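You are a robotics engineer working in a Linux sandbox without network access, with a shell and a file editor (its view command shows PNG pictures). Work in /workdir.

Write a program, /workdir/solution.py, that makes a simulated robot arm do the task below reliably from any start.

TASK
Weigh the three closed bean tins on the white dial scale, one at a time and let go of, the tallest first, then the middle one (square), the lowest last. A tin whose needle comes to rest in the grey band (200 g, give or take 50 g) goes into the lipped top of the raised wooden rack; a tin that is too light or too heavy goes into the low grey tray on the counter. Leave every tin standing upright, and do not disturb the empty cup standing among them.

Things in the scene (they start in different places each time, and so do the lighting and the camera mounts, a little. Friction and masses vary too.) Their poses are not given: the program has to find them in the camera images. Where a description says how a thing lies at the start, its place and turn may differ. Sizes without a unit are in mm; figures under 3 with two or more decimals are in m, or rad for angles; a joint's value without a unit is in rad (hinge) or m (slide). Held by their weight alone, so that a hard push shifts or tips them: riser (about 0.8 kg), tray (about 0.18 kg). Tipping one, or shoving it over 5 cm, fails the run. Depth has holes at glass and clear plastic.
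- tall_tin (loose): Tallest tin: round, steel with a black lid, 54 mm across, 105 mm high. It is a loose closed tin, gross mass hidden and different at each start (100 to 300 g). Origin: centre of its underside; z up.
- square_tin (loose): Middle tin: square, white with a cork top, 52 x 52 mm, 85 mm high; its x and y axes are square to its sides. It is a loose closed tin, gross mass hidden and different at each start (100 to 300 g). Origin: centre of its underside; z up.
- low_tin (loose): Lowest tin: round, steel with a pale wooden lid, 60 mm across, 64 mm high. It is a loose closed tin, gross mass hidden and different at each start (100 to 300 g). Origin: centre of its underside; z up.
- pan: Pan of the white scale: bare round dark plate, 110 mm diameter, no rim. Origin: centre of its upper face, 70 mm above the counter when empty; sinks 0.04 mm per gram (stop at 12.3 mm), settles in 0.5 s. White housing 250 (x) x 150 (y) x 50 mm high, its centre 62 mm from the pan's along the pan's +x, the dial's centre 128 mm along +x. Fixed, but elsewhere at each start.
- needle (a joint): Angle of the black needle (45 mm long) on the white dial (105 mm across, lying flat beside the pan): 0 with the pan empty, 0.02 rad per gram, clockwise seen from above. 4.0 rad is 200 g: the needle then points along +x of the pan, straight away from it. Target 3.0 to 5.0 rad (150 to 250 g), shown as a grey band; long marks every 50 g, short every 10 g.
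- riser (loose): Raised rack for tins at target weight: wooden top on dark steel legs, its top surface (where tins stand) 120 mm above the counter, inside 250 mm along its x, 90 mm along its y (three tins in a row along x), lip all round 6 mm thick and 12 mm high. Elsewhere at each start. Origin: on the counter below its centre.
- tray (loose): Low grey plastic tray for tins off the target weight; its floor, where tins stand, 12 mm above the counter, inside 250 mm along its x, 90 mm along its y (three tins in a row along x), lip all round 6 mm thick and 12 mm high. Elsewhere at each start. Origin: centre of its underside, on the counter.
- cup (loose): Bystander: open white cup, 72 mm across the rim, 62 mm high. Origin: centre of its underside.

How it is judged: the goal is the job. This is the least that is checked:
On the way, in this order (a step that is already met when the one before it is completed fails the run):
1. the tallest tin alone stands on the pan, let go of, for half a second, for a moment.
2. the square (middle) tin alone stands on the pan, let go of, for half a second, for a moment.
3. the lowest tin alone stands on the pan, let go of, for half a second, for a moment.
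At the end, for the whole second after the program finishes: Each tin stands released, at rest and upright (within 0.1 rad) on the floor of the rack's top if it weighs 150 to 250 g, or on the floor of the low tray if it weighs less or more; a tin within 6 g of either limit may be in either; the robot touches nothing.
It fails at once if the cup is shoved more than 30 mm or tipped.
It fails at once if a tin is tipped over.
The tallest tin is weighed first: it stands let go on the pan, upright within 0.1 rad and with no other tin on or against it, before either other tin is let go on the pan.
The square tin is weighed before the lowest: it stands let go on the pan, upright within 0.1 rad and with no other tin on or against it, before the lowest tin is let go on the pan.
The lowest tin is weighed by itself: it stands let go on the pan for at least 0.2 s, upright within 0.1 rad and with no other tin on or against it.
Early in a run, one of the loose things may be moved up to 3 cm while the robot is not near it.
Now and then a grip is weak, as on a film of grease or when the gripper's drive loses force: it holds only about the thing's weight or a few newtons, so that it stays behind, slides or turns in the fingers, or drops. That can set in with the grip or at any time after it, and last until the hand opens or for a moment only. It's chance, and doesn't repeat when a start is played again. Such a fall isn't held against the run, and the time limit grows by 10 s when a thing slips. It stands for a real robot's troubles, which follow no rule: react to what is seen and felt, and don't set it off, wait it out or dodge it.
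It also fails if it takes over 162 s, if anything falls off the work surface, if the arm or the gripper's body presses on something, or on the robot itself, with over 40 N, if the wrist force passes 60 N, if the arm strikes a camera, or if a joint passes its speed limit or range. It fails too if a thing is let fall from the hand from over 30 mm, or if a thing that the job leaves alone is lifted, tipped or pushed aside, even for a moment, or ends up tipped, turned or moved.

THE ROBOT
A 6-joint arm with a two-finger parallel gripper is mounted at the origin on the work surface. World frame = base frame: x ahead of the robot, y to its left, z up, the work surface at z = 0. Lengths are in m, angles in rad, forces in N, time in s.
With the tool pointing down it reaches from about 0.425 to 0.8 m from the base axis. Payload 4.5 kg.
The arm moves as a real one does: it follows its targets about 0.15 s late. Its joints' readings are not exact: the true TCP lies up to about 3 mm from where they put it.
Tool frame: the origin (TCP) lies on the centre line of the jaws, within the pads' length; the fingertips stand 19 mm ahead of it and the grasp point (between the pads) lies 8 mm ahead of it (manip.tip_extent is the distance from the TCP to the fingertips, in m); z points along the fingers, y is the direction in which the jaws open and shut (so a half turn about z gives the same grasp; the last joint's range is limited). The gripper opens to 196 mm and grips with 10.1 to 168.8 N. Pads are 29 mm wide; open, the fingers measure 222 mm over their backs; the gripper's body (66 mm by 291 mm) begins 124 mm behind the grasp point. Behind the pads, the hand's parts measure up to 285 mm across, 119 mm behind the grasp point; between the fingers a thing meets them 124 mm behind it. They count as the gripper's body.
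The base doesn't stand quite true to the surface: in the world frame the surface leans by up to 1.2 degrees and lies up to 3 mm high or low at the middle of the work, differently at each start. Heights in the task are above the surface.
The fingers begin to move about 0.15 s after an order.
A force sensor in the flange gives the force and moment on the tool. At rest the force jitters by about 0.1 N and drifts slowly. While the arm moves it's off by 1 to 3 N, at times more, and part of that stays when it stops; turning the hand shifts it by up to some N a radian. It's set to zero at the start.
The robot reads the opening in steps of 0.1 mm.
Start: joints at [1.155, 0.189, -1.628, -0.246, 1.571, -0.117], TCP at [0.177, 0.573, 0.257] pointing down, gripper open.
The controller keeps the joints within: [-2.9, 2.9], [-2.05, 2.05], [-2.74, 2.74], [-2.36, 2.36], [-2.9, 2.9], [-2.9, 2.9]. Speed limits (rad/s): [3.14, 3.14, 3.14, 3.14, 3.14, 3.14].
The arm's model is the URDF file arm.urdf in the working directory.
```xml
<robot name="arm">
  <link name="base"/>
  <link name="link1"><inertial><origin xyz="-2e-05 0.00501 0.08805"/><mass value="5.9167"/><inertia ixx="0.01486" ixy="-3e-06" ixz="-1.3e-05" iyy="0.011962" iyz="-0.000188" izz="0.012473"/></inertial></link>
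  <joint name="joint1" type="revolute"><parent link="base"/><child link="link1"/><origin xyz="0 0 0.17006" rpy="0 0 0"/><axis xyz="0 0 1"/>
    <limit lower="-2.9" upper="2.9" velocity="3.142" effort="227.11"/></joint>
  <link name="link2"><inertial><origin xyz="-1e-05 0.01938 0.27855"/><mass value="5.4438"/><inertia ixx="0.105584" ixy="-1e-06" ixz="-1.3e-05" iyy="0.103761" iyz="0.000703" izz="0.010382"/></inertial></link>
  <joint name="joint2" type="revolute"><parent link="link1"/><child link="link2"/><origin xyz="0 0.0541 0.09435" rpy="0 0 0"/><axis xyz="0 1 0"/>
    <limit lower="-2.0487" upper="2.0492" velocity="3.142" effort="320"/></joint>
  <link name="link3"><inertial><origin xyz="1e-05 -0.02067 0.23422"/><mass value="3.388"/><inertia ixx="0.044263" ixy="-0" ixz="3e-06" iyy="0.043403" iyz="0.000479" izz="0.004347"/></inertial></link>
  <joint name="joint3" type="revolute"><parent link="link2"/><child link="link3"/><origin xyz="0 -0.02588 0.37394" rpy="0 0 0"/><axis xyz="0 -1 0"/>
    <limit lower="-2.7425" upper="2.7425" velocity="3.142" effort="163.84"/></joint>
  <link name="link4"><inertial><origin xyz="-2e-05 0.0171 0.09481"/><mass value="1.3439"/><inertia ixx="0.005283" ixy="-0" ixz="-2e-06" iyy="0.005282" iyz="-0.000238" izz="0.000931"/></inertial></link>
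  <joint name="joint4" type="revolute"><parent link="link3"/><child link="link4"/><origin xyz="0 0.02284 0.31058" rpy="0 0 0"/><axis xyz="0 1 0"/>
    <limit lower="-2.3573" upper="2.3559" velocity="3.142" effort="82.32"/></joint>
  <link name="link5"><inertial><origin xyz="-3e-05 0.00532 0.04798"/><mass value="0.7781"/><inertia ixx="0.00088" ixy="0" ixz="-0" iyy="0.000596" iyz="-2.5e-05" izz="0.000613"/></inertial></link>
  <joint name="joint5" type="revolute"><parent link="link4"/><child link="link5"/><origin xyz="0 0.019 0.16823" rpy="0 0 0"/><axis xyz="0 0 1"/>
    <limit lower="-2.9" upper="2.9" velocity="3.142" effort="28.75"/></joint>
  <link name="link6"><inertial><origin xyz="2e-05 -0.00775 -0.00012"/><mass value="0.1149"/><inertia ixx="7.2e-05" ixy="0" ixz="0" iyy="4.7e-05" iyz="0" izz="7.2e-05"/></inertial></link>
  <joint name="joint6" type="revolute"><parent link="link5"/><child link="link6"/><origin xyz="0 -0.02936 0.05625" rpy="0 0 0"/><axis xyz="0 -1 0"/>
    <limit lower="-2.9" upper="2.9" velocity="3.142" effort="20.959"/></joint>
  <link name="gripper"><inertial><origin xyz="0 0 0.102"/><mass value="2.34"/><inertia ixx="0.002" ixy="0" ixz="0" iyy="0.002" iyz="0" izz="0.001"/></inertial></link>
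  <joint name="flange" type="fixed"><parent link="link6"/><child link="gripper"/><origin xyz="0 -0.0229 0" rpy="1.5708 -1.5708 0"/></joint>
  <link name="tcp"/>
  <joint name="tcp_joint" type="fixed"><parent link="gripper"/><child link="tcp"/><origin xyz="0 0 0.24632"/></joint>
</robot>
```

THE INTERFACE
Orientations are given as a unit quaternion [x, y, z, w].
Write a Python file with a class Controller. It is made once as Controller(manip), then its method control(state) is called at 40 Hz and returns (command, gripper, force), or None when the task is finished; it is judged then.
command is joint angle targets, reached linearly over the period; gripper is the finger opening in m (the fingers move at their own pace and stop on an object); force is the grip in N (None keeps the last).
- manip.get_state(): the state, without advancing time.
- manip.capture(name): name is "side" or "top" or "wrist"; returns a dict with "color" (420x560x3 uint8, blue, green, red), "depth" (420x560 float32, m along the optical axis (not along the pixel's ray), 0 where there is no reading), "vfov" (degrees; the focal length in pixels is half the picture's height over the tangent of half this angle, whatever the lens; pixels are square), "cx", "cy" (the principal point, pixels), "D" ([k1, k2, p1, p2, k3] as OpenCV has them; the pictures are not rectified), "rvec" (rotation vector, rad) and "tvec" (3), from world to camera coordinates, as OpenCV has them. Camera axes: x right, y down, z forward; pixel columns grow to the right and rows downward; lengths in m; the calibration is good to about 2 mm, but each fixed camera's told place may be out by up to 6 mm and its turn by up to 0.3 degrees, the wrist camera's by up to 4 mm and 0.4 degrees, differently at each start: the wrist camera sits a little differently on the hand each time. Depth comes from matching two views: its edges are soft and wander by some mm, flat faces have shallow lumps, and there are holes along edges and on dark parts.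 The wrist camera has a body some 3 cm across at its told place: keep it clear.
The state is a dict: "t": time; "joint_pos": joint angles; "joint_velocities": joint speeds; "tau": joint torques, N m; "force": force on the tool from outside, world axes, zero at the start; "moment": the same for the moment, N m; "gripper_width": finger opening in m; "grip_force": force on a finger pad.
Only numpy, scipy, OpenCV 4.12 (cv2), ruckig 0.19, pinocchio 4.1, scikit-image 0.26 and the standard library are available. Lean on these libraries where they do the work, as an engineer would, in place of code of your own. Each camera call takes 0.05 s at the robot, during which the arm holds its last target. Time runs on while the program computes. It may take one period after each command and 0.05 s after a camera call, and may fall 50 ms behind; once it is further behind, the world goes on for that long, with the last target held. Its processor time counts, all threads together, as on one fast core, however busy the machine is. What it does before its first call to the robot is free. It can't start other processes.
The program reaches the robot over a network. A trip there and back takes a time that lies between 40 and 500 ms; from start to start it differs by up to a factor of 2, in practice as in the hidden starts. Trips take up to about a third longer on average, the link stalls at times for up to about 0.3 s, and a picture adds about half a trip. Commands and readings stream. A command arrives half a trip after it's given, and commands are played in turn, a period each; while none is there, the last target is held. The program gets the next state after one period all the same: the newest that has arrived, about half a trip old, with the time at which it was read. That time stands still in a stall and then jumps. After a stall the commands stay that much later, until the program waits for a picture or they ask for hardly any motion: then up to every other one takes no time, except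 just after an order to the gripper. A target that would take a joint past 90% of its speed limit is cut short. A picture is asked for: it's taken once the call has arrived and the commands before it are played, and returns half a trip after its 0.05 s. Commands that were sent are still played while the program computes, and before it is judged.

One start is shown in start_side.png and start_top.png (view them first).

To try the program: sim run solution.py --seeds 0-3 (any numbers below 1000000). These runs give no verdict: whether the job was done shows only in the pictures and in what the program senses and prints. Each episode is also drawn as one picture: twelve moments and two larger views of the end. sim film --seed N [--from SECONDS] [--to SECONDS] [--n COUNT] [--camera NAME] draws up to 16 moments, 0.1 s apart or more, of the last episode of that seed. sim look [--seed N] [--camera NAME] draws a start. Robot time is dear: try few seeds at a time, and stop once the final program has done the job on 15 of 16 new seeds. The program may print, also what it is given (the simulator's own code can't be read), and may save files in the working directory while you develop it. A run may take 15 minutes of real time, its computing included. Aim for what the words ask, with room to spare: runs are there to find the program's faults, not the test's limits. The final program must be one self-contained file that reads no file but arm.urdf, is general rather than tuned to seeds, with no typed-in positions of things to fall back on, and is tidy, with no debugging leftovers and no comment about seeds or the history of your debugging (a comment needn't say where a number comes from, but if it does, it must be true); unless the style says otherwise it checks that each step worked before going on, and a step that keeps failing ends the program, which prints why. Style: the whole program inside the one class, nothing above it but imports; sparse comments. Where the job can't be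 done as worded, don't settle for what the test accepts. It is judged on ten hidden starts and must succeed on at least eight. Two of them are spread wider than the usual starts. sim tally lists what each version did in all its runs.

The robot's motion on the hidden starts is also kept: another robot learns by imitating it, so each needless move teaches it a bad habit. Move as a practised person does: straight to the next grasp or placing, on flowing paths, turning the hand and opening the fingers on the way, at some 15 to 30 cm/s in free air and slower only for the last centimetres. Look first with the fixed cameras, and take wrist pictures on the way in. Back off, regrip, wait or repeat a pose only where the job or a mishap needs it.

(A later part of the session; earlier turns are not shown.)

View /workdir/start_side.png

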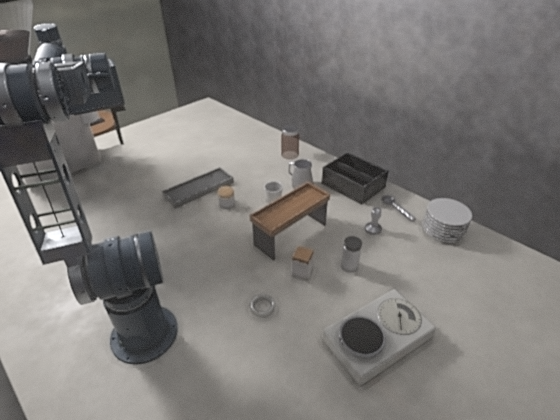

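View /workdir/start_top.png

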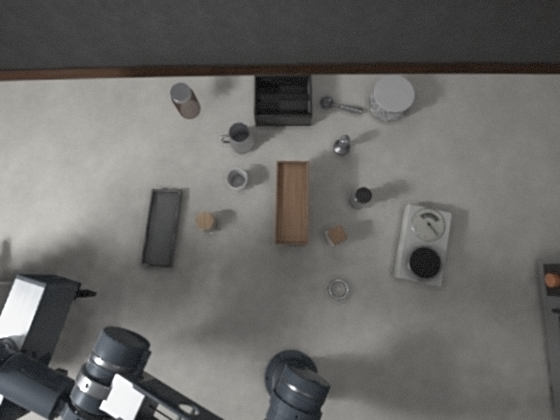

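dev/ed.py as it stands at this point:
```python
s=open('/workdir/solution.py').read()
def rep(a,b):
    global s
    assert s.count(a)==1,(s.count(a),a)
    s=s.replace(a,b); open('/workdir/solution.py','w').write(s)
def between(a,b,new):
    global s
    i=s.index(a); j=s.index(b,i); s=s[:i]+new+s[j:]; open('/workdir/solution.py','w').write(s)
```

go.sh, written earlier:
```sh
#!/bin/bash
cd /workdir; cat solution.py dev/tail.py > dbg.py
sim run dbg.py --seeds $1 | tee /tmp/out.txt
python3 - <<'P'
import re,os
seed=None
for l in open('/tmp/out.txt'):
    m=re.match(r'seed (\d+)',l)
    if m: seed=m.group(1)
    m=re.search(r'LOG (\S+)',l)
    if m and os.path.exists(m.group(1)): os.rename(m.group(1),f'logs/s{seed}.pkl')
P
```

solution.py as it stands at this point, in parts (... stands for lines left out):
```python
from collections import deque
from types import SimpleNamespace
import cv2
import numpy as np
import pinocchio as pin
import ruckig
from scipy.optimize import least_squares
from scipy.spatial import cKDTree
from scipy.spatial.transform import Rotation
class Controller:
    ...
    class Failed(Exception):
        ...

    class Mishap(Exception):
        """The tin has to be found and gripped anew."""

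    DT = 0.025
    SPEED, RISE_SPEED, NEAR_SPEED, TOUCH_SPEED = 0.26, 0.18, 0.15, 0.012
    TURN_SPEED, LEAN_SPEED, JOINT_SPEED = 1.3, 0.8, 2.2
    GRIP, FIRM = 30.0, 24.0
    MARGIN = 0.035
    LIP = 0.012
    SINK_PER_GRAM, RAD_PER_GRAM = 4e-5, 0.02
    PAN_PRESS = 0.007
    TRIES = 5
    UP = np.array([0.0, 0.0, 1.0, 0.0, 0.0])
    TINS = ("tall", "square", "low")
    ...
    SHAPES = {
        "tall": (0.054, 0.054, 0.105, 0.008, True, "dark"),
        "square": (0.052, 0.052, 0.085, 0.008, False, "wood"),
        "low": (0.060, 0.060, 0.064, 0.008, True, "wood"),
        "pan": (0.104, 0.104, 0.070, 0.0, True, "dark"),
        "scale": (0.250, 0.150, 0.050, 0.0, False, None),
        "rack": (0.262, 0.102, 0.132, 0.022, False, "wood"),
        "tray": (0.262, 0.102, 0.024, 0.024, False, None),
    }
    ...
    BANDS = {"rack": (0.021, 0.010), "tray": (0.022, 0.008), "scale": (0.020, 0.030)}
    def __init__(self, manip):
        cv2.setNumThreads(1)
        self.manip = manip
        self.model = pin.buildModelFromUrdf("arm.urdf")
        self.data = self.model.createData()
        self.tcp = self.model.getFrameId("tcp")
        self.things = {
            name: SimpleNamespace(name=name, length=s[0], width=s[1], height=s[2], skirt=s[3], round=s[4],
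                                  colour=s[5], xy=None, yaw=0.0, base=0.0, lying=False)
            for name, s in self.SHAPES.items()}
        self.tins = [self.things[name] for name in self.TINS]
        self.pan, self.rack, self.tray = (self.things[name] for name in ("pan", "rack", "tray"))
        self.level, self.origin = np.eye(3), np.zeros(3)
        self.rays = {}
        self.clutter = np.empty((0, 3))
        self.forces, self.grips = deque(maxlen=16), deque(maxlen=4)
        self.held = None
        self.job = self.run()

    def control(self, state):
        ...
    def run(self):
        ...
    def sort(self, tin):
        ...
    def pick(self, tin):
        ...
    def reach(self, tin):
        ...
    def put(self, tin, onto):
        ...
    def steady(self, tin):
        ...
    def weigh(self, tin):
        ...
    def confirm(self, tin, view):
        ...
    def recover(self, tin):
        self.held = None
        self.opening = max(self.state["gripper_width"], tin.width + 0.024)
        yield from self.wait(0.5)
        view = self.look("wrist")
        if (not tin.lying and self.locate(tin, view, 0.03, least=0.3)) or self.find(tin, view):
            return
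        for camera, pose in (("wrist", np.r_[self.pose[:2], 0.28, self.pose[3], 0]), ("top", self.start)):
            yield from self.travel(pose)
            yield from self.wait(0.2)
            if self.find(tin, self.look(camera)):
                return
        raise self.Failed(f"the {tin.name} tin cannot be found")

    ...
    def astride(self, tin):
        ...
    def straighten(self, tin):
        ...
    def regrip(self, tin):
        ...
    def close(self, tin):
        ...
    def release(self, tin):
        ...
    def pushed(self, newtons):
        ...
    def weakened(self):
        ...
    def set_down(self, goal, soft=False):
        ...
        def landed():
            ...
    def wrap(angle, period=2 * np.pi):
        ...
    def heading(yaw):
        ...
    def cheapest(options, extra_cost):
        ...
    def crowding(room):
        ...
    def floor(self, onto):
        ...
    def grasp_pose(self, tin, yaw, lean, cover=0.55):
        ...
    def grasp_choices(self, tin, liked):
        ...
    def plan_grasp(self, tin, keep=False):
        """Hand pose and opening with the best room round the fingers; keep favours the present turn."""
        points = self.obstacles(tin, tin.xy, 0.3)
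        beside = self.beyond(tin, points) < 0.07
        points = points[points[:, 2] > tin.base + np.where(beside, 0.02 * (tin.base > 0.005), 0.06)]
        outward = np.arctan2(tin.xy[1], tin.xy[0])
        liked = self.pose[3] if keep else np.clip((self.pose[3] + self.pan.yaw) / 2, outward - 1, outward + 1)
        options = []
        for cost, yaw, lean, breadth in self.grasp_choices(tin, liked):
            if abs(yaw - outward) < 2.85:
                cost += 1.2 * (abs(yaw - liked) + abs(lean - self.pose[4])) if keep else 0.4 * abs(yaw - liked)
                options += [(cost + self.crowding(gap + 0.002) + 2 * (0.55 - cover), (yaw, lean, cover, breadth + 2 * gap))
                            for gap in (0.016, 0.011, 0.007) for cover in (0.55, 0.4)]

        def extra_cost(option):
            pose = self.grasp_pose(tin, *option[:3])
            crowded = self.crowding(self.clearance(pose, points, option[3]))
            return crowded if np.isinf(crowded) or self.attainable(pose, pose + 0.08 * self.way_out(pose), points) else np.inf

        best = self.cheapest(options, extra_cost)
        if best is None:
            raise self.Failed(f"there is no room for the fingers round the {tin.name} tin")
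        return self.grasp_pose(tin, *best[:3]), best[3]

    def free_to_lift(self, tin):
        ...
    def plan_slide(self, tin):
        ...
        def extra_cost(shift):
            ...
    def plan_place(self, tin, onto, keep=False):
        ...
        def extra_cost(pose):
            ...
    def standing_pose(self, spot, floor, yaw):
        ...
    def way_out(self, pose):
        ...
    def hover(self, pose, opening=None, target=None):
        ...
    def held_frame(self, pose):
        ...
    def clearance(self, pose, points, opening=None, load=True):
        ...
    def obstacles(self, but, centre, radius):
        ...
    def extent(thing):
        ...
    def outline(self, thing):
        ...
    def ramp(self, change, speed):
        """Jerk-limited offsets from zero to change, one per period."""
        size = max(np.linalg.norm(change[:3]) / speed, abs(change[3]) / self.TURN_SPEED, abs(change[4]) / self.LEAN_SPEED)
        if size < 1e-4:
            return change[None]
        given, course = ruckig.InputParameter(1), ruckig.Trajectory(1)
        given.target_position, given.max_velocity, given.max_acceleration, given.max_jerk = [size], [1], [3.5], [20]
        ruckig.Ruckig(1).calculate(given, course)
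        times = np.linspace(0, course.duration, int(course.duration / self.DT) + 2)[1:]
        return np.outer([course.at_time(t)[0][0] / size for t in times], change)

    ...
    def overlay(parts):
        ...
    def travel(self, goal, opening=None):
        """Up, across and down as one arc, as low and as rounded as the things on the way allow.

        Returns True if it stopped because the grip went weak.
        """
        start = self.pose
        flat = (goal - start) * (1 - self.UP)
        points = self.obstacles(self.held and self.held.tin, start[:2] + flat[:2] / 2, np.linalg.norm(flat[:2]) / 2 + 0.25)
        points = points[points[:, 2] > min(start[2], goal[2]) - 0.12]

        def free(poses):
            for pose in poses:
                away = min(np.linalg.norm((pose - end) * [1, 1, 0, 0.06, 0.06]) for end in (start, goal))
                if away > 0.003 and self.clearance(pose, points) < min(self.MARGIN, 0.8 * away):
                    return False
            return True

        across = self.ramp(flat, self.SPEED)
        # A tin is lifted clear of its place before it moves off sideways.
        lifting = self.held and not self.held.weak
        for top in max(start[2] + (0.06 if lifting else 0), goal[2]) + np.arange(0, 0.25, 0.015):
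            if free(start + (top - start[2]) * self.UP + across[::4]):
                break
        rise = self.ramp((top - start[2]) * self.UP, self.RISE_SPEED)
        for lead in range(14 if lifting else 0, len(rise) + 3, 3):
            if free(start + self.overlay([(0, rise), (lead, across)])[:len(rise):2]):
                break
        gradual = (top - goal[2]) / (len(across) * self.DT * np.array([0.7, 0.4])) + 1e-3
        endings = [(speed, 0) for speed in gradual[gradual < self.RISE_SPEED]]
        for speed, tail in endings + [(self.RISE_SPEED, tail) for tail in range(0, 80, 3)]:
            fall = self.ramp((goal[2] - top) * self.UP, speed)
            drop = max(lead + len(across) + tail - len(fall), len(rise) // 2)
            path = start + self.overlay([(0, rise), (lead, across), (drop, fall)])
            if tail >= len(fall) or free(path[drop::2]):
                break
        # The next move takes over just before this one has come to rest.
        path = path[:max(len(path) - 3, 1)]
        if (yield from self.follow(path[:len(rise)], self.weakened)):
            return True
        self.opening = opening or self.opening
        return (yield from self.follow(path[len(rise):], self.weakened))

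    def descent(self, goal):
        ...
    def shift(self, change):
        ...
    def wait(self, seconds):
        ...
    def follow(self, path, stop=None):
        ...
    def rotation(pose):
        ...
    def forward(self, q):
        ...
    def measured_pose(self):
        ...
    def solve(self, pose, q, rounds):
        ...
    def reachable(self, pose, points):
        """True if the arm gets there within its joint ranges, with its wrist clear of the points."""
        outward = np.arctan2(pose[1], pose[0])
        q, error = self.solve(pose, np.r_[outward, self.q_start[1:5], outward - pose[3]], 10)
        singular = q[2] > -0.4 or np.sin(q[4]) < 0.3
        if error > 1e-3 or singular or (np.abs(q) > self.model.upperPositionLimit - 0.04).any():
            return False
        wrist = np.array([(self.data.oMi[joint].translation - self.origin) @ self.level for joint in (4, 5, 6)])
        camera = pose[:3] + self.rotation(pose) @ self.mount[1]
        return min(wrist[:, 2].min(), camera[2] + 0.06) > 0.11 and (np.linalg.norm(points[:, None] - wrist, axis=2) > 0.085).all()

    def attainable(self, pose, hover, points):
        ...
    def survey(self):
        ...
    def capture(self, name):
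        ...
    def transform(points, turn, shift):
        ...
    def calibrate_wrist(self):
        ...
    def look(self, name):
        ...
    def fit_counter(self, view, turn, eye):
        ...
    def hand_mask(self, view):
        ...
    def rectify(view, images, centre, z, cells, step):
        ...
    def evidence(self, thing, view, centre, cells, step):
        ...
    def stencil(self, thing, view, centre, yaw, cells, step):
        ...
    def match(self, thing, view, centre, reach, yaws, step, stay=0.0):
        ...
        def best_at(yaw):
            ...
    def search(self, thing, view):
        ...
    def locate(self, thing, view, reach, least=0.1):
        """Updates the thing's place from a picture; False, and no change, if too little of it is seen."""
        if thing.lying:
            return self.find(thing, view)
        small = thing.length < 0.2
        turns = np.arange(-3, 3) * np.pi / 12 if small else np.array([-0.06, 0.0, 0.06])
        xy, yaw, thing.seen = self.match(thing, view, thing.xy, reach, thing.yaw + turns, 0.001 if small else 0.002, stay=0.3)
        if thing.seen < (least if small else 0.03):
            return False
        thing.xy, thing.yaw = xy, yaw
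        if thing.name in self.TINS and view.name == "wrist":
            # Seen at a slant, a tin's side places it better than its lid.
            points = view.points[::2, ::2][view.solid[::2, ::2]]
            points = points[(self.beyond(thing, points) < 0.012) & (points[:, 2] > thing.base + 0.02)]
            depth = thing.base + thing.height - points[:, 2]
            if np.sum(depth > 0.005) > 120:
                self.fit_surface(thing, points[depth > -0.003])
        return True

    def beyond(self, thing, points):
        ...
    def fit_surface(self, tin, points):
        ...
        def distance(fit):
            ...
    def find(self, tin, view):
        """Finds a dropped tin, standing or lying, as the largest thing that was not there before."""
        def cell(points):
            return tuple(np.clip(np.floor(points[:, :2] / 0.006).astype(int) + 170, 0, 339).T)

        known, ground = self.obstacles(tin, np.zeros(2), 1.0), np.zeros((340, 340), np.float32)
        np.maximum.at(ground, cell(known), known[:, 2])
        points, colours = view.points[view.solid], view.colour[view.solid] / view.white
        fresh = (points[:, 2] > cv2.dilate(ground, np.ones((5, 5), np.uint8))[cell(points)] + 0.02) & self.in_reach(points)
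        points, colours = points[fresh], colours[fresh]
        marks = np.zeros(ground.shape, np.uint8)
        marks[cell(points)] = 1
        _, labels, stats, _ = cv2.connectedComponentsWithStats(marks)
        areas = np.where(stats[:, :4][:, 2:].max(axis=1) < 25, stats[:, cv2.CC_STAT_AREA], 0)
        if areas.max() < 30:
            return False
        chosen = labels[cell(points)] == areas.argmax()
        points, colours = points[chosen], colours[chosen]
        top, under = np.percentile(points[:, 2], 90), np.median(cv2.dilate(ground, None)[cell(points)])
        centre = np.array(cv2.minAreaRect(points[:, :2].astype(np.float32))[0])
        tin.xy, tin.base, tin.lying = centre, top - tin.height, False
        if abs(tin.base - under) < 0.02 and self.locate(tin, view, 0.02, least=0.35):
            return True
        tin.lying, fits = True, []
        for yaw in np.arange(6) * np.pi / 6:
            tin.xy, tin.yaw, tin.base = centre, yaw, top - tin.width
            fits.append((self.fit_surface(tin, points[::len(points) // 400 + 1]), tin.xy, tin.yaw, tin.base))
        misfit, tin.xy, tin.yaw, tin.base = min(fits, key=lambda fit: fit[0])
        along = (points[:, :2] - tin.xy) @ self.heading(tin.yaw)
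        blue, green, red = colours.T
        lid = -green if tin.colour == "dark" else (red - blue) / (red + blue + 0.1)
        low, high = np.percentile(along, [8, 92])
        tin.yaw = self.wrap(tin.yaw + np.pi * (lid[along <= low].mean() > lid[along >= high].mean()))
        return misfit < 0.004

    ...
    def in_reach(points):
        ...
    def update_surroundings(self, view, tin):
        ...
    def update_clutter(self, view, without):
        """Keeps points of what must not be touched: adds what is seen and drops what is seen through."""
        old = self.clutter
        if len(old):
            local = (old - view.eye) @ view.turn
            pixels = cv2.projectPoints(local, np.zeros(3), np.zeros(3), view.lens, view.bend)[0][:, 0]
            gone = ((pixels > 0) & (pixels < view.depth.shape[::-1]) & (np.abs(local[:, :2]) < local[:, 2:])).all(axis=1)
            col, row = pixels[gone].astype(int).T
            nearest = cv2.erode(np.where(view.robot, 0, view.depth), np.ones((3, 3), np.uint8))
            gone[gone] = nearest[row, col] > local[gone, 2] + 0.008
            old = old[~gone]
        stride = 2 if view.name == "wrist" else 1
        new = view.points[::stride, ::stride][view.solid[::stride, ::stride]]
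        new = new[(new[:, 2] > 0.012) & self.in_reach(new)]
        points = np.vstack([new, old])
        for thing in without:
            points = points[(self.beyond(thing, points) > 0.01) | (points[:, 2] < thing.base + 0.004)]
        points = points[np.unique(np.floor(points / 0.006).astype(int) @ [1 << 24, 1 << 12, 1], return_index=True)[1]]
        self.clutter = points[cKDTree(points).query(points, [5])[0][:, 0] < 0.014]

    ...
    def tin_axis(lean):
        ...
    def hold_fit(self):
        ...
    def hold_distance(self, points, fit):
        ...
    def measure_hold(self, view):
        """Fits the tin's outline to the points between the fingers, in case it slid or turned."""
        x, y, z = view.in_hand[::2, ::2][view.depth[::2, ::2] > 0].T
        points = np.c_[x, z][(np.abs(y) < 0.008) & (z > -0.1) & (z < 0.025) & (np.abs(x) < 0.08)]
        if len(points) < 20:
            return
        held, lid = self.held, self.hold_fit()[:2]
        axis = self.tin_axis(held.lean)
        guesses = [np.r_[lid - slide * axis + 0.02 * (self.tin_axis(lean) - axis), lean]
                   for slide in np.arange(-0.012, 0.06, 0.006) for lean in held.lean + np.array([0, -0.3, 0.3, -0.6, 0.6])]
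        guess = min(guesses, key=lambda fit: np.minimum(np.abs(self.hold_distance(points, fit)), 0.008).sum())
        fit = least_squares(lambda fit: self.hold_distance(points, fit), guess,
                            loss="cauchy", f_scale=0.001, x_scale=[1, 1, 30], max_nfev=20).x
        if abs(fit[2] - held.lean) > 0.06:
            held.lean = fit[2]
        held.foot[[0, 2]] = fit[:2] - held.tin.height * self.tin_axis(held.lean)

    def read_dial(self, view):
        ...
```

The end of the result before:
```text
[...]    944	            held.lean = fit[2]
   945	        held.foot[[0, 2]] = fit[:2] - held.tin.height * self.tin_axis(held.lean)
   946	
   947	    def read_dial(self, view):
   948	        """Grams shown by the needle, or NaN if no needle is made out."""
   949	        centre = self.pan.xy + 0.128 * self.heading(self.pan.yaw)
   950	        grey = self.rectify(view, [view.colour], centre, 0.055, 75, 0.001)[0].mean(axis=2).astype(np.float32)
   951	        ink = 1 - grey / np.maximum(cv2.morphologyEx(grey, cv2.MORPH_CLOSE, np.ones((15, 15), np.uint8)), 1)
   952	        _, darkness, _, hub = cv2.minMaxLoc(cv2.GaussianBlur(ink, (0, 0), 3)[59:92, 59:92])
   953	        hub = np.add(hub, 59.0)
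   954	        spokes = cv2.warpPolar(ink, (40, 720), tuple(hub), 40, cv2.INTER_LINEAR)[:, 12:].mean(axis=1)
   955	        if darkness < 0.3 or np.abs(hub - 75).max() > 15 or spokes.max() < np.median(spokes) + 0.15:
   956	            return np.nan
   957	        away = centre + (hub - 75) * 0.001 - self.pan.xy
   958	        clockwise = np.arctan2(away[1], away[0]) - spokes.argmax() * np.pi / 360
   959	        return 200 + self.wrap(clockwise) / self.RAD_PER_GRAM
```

```bash
cd /workdir/dev && cp ../solution.py /workdir/dev/solution_before_tidy.py && python3 - <<'EOF'
from ed import *
rep("GRIP, FIRM = 30.0, 24.0", "GRIP, FIRM = 24.0, 19.0")
rep("""        self.held = None
        self.job""", """        self.held, self.tare = None, 0.0
        self.job""")
rep("""                options += [(cost + self.crowding(gap + 0.002) + 2 * (0.55 - cover), (yaw, lean, cover, breadth + 2 * gap))
                            for gap""", """                options += [(cost + self.crowding(gap + 0.002) + 2 * (0.55 - cover),
                             (yaw, lean, cover, breadth + 2 * gap))
                            for gap""")
rep("""            return crowded if np.isinf(crowded) or self.attainable(pose, pose + 0.08 * self.way_out(pose), points) else np.inf
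""", """            if np.isinf(crowded) or not self.attainable(pose, pose + 0.08 * self.way_out(pose), points):
                return np.inf
            return crowded
""")
rep("""        size = max(np.linalg.norm(change[:3]) / speed, abs(change[3]) / self.TURN_SPEED, abs(change[4]) / self.LEAN_SPEED)
""", """        size = max(np.linalg.norm(change[:3]) / speed, *np.abs(change[3:]) / [self.TURN_SPEED, self.LEAN_SPEED])
""")
rep("""        points = self.obstacles(self.held and self.held.tin, start[:2] + flat[:2] / 2, np.linalg.norm(flat[:2]) / 2 + 0.25)
""", """        half = flat[:2] / 2
        points = self.obstacles(self.held and self.held.tin, start[:2] + half, np.linalg.norm(half) + 0.25)
""")
rep("""        return min(wrist[:, 2].min(), camera[2] + 0.06) > 0.11 and (np.linalg.norm(points[:, None] - wrist, axis=2) > 0.085).all()
""", """        high_enough = wrist[:, 2].min() > 0.11 and camera[2] > 0.05
        return high_enough and (np.linalg.norm(points[:, None] - wrist, axis=2) > 0.085).all()
""")
rep("""        xy, yaw, thing.seen = self.match(thing, view, thing.xy, reach, thing.yaw + turns, 0.001 if small else 0.002, stay=0.3)
        if thing.seen < (least""", """        xy, yaw, seen = self.match(thing, view, thing.xy, reach, thing.yaw + turns, 0.001 if small else 0.002, stay=0.3)
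        if seen < (least""")
rep("""        fresh = (points[:, 2] > cv2.dilate(ground, np.ones((5, 5), np.uint8))[cell(points)] + 0.02) & self.in_reach(points)
""", """        before = cv2.dilate(ground, np.ones((5, 5), np.uint8))[cell(points)]
        fresh = (points[:, 2] > before + 0.02) & self.in_reach(points)
""")
rep("stats[:, :4][:, 2:].max(axis=1)", "stats[:, 2:4].max(axis=1)")
rep("""            gone = ((pixels > 0) & (pixels < view.depth.shape[::-1]) & (np.abs(local[:, :2]) < local[:, 2:])).all(axis=1)
""", """            ahead = np.abs(local[:, :2]) < local[:, 2:]
            gone = (ahead & (pixels > 0) & (pixels < view.depth.shape[::-1])).all(axis=1)
""")
rep("""                   for slide in np.arange(-0.012, 0.06, 0.006) for lean in held.lean + np.array([0, -0.3, 0.3, -0.6, 0.6])]
""", """                   for slide in np.arange(-0.012, 0.06, 0.006)
                   for lean in held.lean + np.array([0, -0.3, 0.3, -0.6, 0.6])]
""")
EOF
cd /workdir; awk 'length>120{print FILENAME": "FNR": "length}' solution.py; sed -n 718,745p solution.py; python3 -m pyflakes solution.py 2>&1 | head; cat dev/go.sh; cat dev/tail.py; cat dev/ends.py; sim tally | tail -30
```

```text
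        z, terms = points[bare][:, 2], np.c_[points[bare][:, :2], np.ones(bare.sum())]
        plane = np.array([0, 0, np.percentile(z, 30 if close else 50)])
        for band in (0.006, 0.004, 0.003) if close else (0.015, 0.007, 0.005, 0.004):
            keep = np.abs(terms @ plane - z) < band
            plane = np.linalg.lstsq(terms[keep], z[keep], rcond=None)[0]
        return plane, np.median(view.colour[::5, ::5][bare][keep], axis=0).astype(np.float32)

    def hand_mask(self, view):
        x, y, z = cv2.split(view.in_hand)
        side = np.abs(y) - self.state["gripper_width"] / 2
        mask = (z < -0.11) | ((z < 0.003) & (np.abs(x) < 0.02) & (side > -0.004) & (side < 0.018))
        if self.held:
            between = (side < 0.004) & (z < 0.12)
            mask[between] |= self.hold_distance(np.c_[x[between], z[between]], self.hold_fit()) < 0.008
        mask = cv2.morphologyEx((mask & (view.depth > 0)).astype(np.uint8), cv2.MORPH_OPEN, np.ones((3, 3), np.uint8))
        return cv2.dilate(mask, np.ones((9, 9), np.uint8)) > 0

    @staticmethod
    def rectify(view, images, centre, z, cells, step):
        """Resamples images onto a level square at height z: columns along x, rows along y."""
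        corner = np.r_[centre - cells * step, z]
        to_camera = view.turn.T @ np.c_[[step, 0, 0], [0, step, 0], corner - view.eye]
        maps = cv2.initUndistortRectifyMap(view.lens, view.bend, np.linalg.inv(to_camera), np.eye(3),
                                           (2 * cells + 1,) * 2, cv2.CV_32FC1)
        return [cv2.remap(image, *maps, cv2.INTER_LINEAR if image.ndim == 3 else cv2.INTER_NEAREST) for image in images]

    # ---- finding things

#!/bin/bash
cd /workdir; cat solution.py dev/tail.py $2 > dbg.py
sim run dbg.py --seeds $1 | tee /tmp/out.txt
python3 - <<'P'
import re,os
seed=None
for l in open('/tmp/out.txt'):
    m=re.match(r'seed (\d+)',l)
    if m: seed=m.group(1)
    m=re.search(r'LOG (\S+)',l)
    if m: os.system(f'cat {m.group(1)}.* > logs/s{seed}.pkl; rm {m.group(1)}.*')
P

import pickle, time, copy, traceback
_Base = Controller
class _Spy:
    def __init__(s, m, owner): s.m = m; s.o = owner; s.tip_extent = m.tip_extent
    def get_state(s): return s.m.get_state()
    def capture(s, n):
        o = s.o
        snap = copy.deepcopy({k: v for k, v in o.__dict__.items() if k not in ('manip','model','data','job','rays','log')})
        shot = s.m.capture(n)
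        o.log['shots'].append(dict(name=n, shot=shot, snap=snap, t=o.state['t'], stack=o.stack(), after=s.m.get_state()))
        return shot
class Controller(_Base):
    def __init__(self, manip):
        self.log = dict(shots=[], ticks=[], ev=[])
        super().__init__(_Spy(manip, self))
    def stack(self):
        import sys
        f = sys._getframe(); out = []
        while f: out.append(f.f_code.co_name); f = f.f_back
        return [n for n in out[::-1] if hasattr(_Base, n) and n not in ('control','run','stack','capture')]
    def note(self, *a):
        self.log['ev'].append((self.state['t'],) + a)
    def locate(self, thing, view, *a, **k):
        before = None if thing.xy is None else np.r_[thing.xy, thing.yaw]
        r = super().locate(thing, view, *a, **k)
        self.note('locate', thing.name, view.name, r, round(float(getattr(thing,'seen',0)),2), np.r_[thing.xy, thing.yaw].round(4), 'moved', ((np.r_[thing.xy, thing.yaw]-before)*1000).round(1))
        return r
    def find(self, tin, view):
        r = super().find(tin, view); self.note('find', tin.name, view.name, r, tin.lying, np.r_[tin.xy, tin.yaw, tin.base].round(4)); return r
    def read_dial(self, view):
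        g = super().read_dial(view); self.note('dial', g); return g
    def plan_grasp(self, tin, *a, **k):
        g = super().plan_grasp(tin, *a, **k); self.note('grasp', tin.name, g[0].round(3), round(g[1],3)); return g
    def measure_hold(self, view):
        b = np.r_[self.held.foot, self.held.lean]; r = super().measure_hold(view)
        self.note('hold', (b*1000).round(1), (np.r_[self.held.foot, self.held.lean]*1000).round(1)); return r
    def control(self, state):
        t0 = time.process_time()
        try: r = super().control(state)
        except Exception: traceback.print_exc(); print(traceback.format_exc()); r = None
        g = self.job; names = []
        while g is not None and hasattr(g, 'gi_code'): names.append(g.gi_code.co_name); g = g.gi_yieldfrom
        self.log['ticks'].append(dict(state=state, cmd=r, pose=getattr(self,'pose',None), names=names[1:], cpu=time.process_time()-t0,
             level=self.level, origin=self.origin))
        n = len(self.log['ticks'])
        if not hasattr(self, 'fname'):
            self.fname = 'logs/r%d.pkl' % time.time_ns(); print('LOG', self.fname); self.fh = None
        self.flush(r is None)
        return r
    def flush(self, last):
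        L = self.log; k = L.setdefault('k', [0,0,0])
        if last or len(L['ticks']) - k[1] >= 10 or len(L['shots']) > k[0]:
            with open(self.fname + '.%d' % (len(L['shots']) // 20), 'ab') as f: pickle.dump((L['shots'][k[0]:], L['ticks'][k[1]:], L['ev'][k[2]:]), f)
            L['k'] = [len(L['shots']), len(L['ticks']), len(L['ev'])]
import cv2,numpy as np,sys,glob,os
ims=[]
for s in sys.argv[1:]:
    f=max(glob.glob(f'/workdir/pics/film_*_{s}.png'),key=os.path.getmtime); im=cv2.imread(f)
    a=cv2.resize(im[35:200,60:280],(400,300),interpolation=cv2.INTER_CUBIC); b=cv2.resize(im[450+35:450+200,960:1180],(400,300),interpolation=cv2.INTER_CUBIC)
    c=im[675+60:675+360,600+100:600+520]; t=np.hstack([b,c]); t=np.clip(t*1.3,0,255).astype('u1'); cv2.putText(t,s,(5,25),0,.8,(0,0,255),2); ims.append(t)
if len(ims)%2: ims.append(ims[0]*0)
cv2.imwrite('/tmp/e.png',np.vstack([np.hstack(ims[i:i+2]) for i in range(0,len(ims),2)]))
version 1, grab.py: 12 runs, on seeds 0-11; peak wrist force 0 N, highest fall 0 mm, largest shift of a thing to be left alone 0 mm
version 2, dbg.py: 1 runs, on seeds 3; peak wrist force 15 N, highest fall 0 mm, largest shift of a thing to be left alone 0 mm
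version 3, dbg.py: 4 runs, on seeds 0-2,5; peak wrist force 20 N, highest fall 4 mm, largest shift of a thing to be left alone 0 mm
version 4, dbg.py: 4 runs, on seeds 0,25,33,35; peak wrist force 43 N, highest fall 0 mm, largest shift of a thing to be left alone 0 mm
version 5, dbg.py: 4 runs, on seeds 0,25,33,35; peak wrist force 16 N, highest fall 0 mm, largest shift of a thing to be left alone 0 mm
version 6, dbg.py: 4 runs, on seeds 3,7-8,10; peak wrist force 11 N, highest fall 137 mm, largest shift of a thing to be left alone 8 mm
version 7, dbg.py: 4 runs, on seeds 3,7-8,10; peak wrist force 9 N, highest fall 151 mm, largest shift of a thing to be left alone 8 mm
version 8, dbg.py: 4 runs, on seeds 12,14,16,46; peak wrist force 23 N, highest fall 0 mm, largest shift of a thing to be left alone 0 mm
The program as it stands hasn't run.
```

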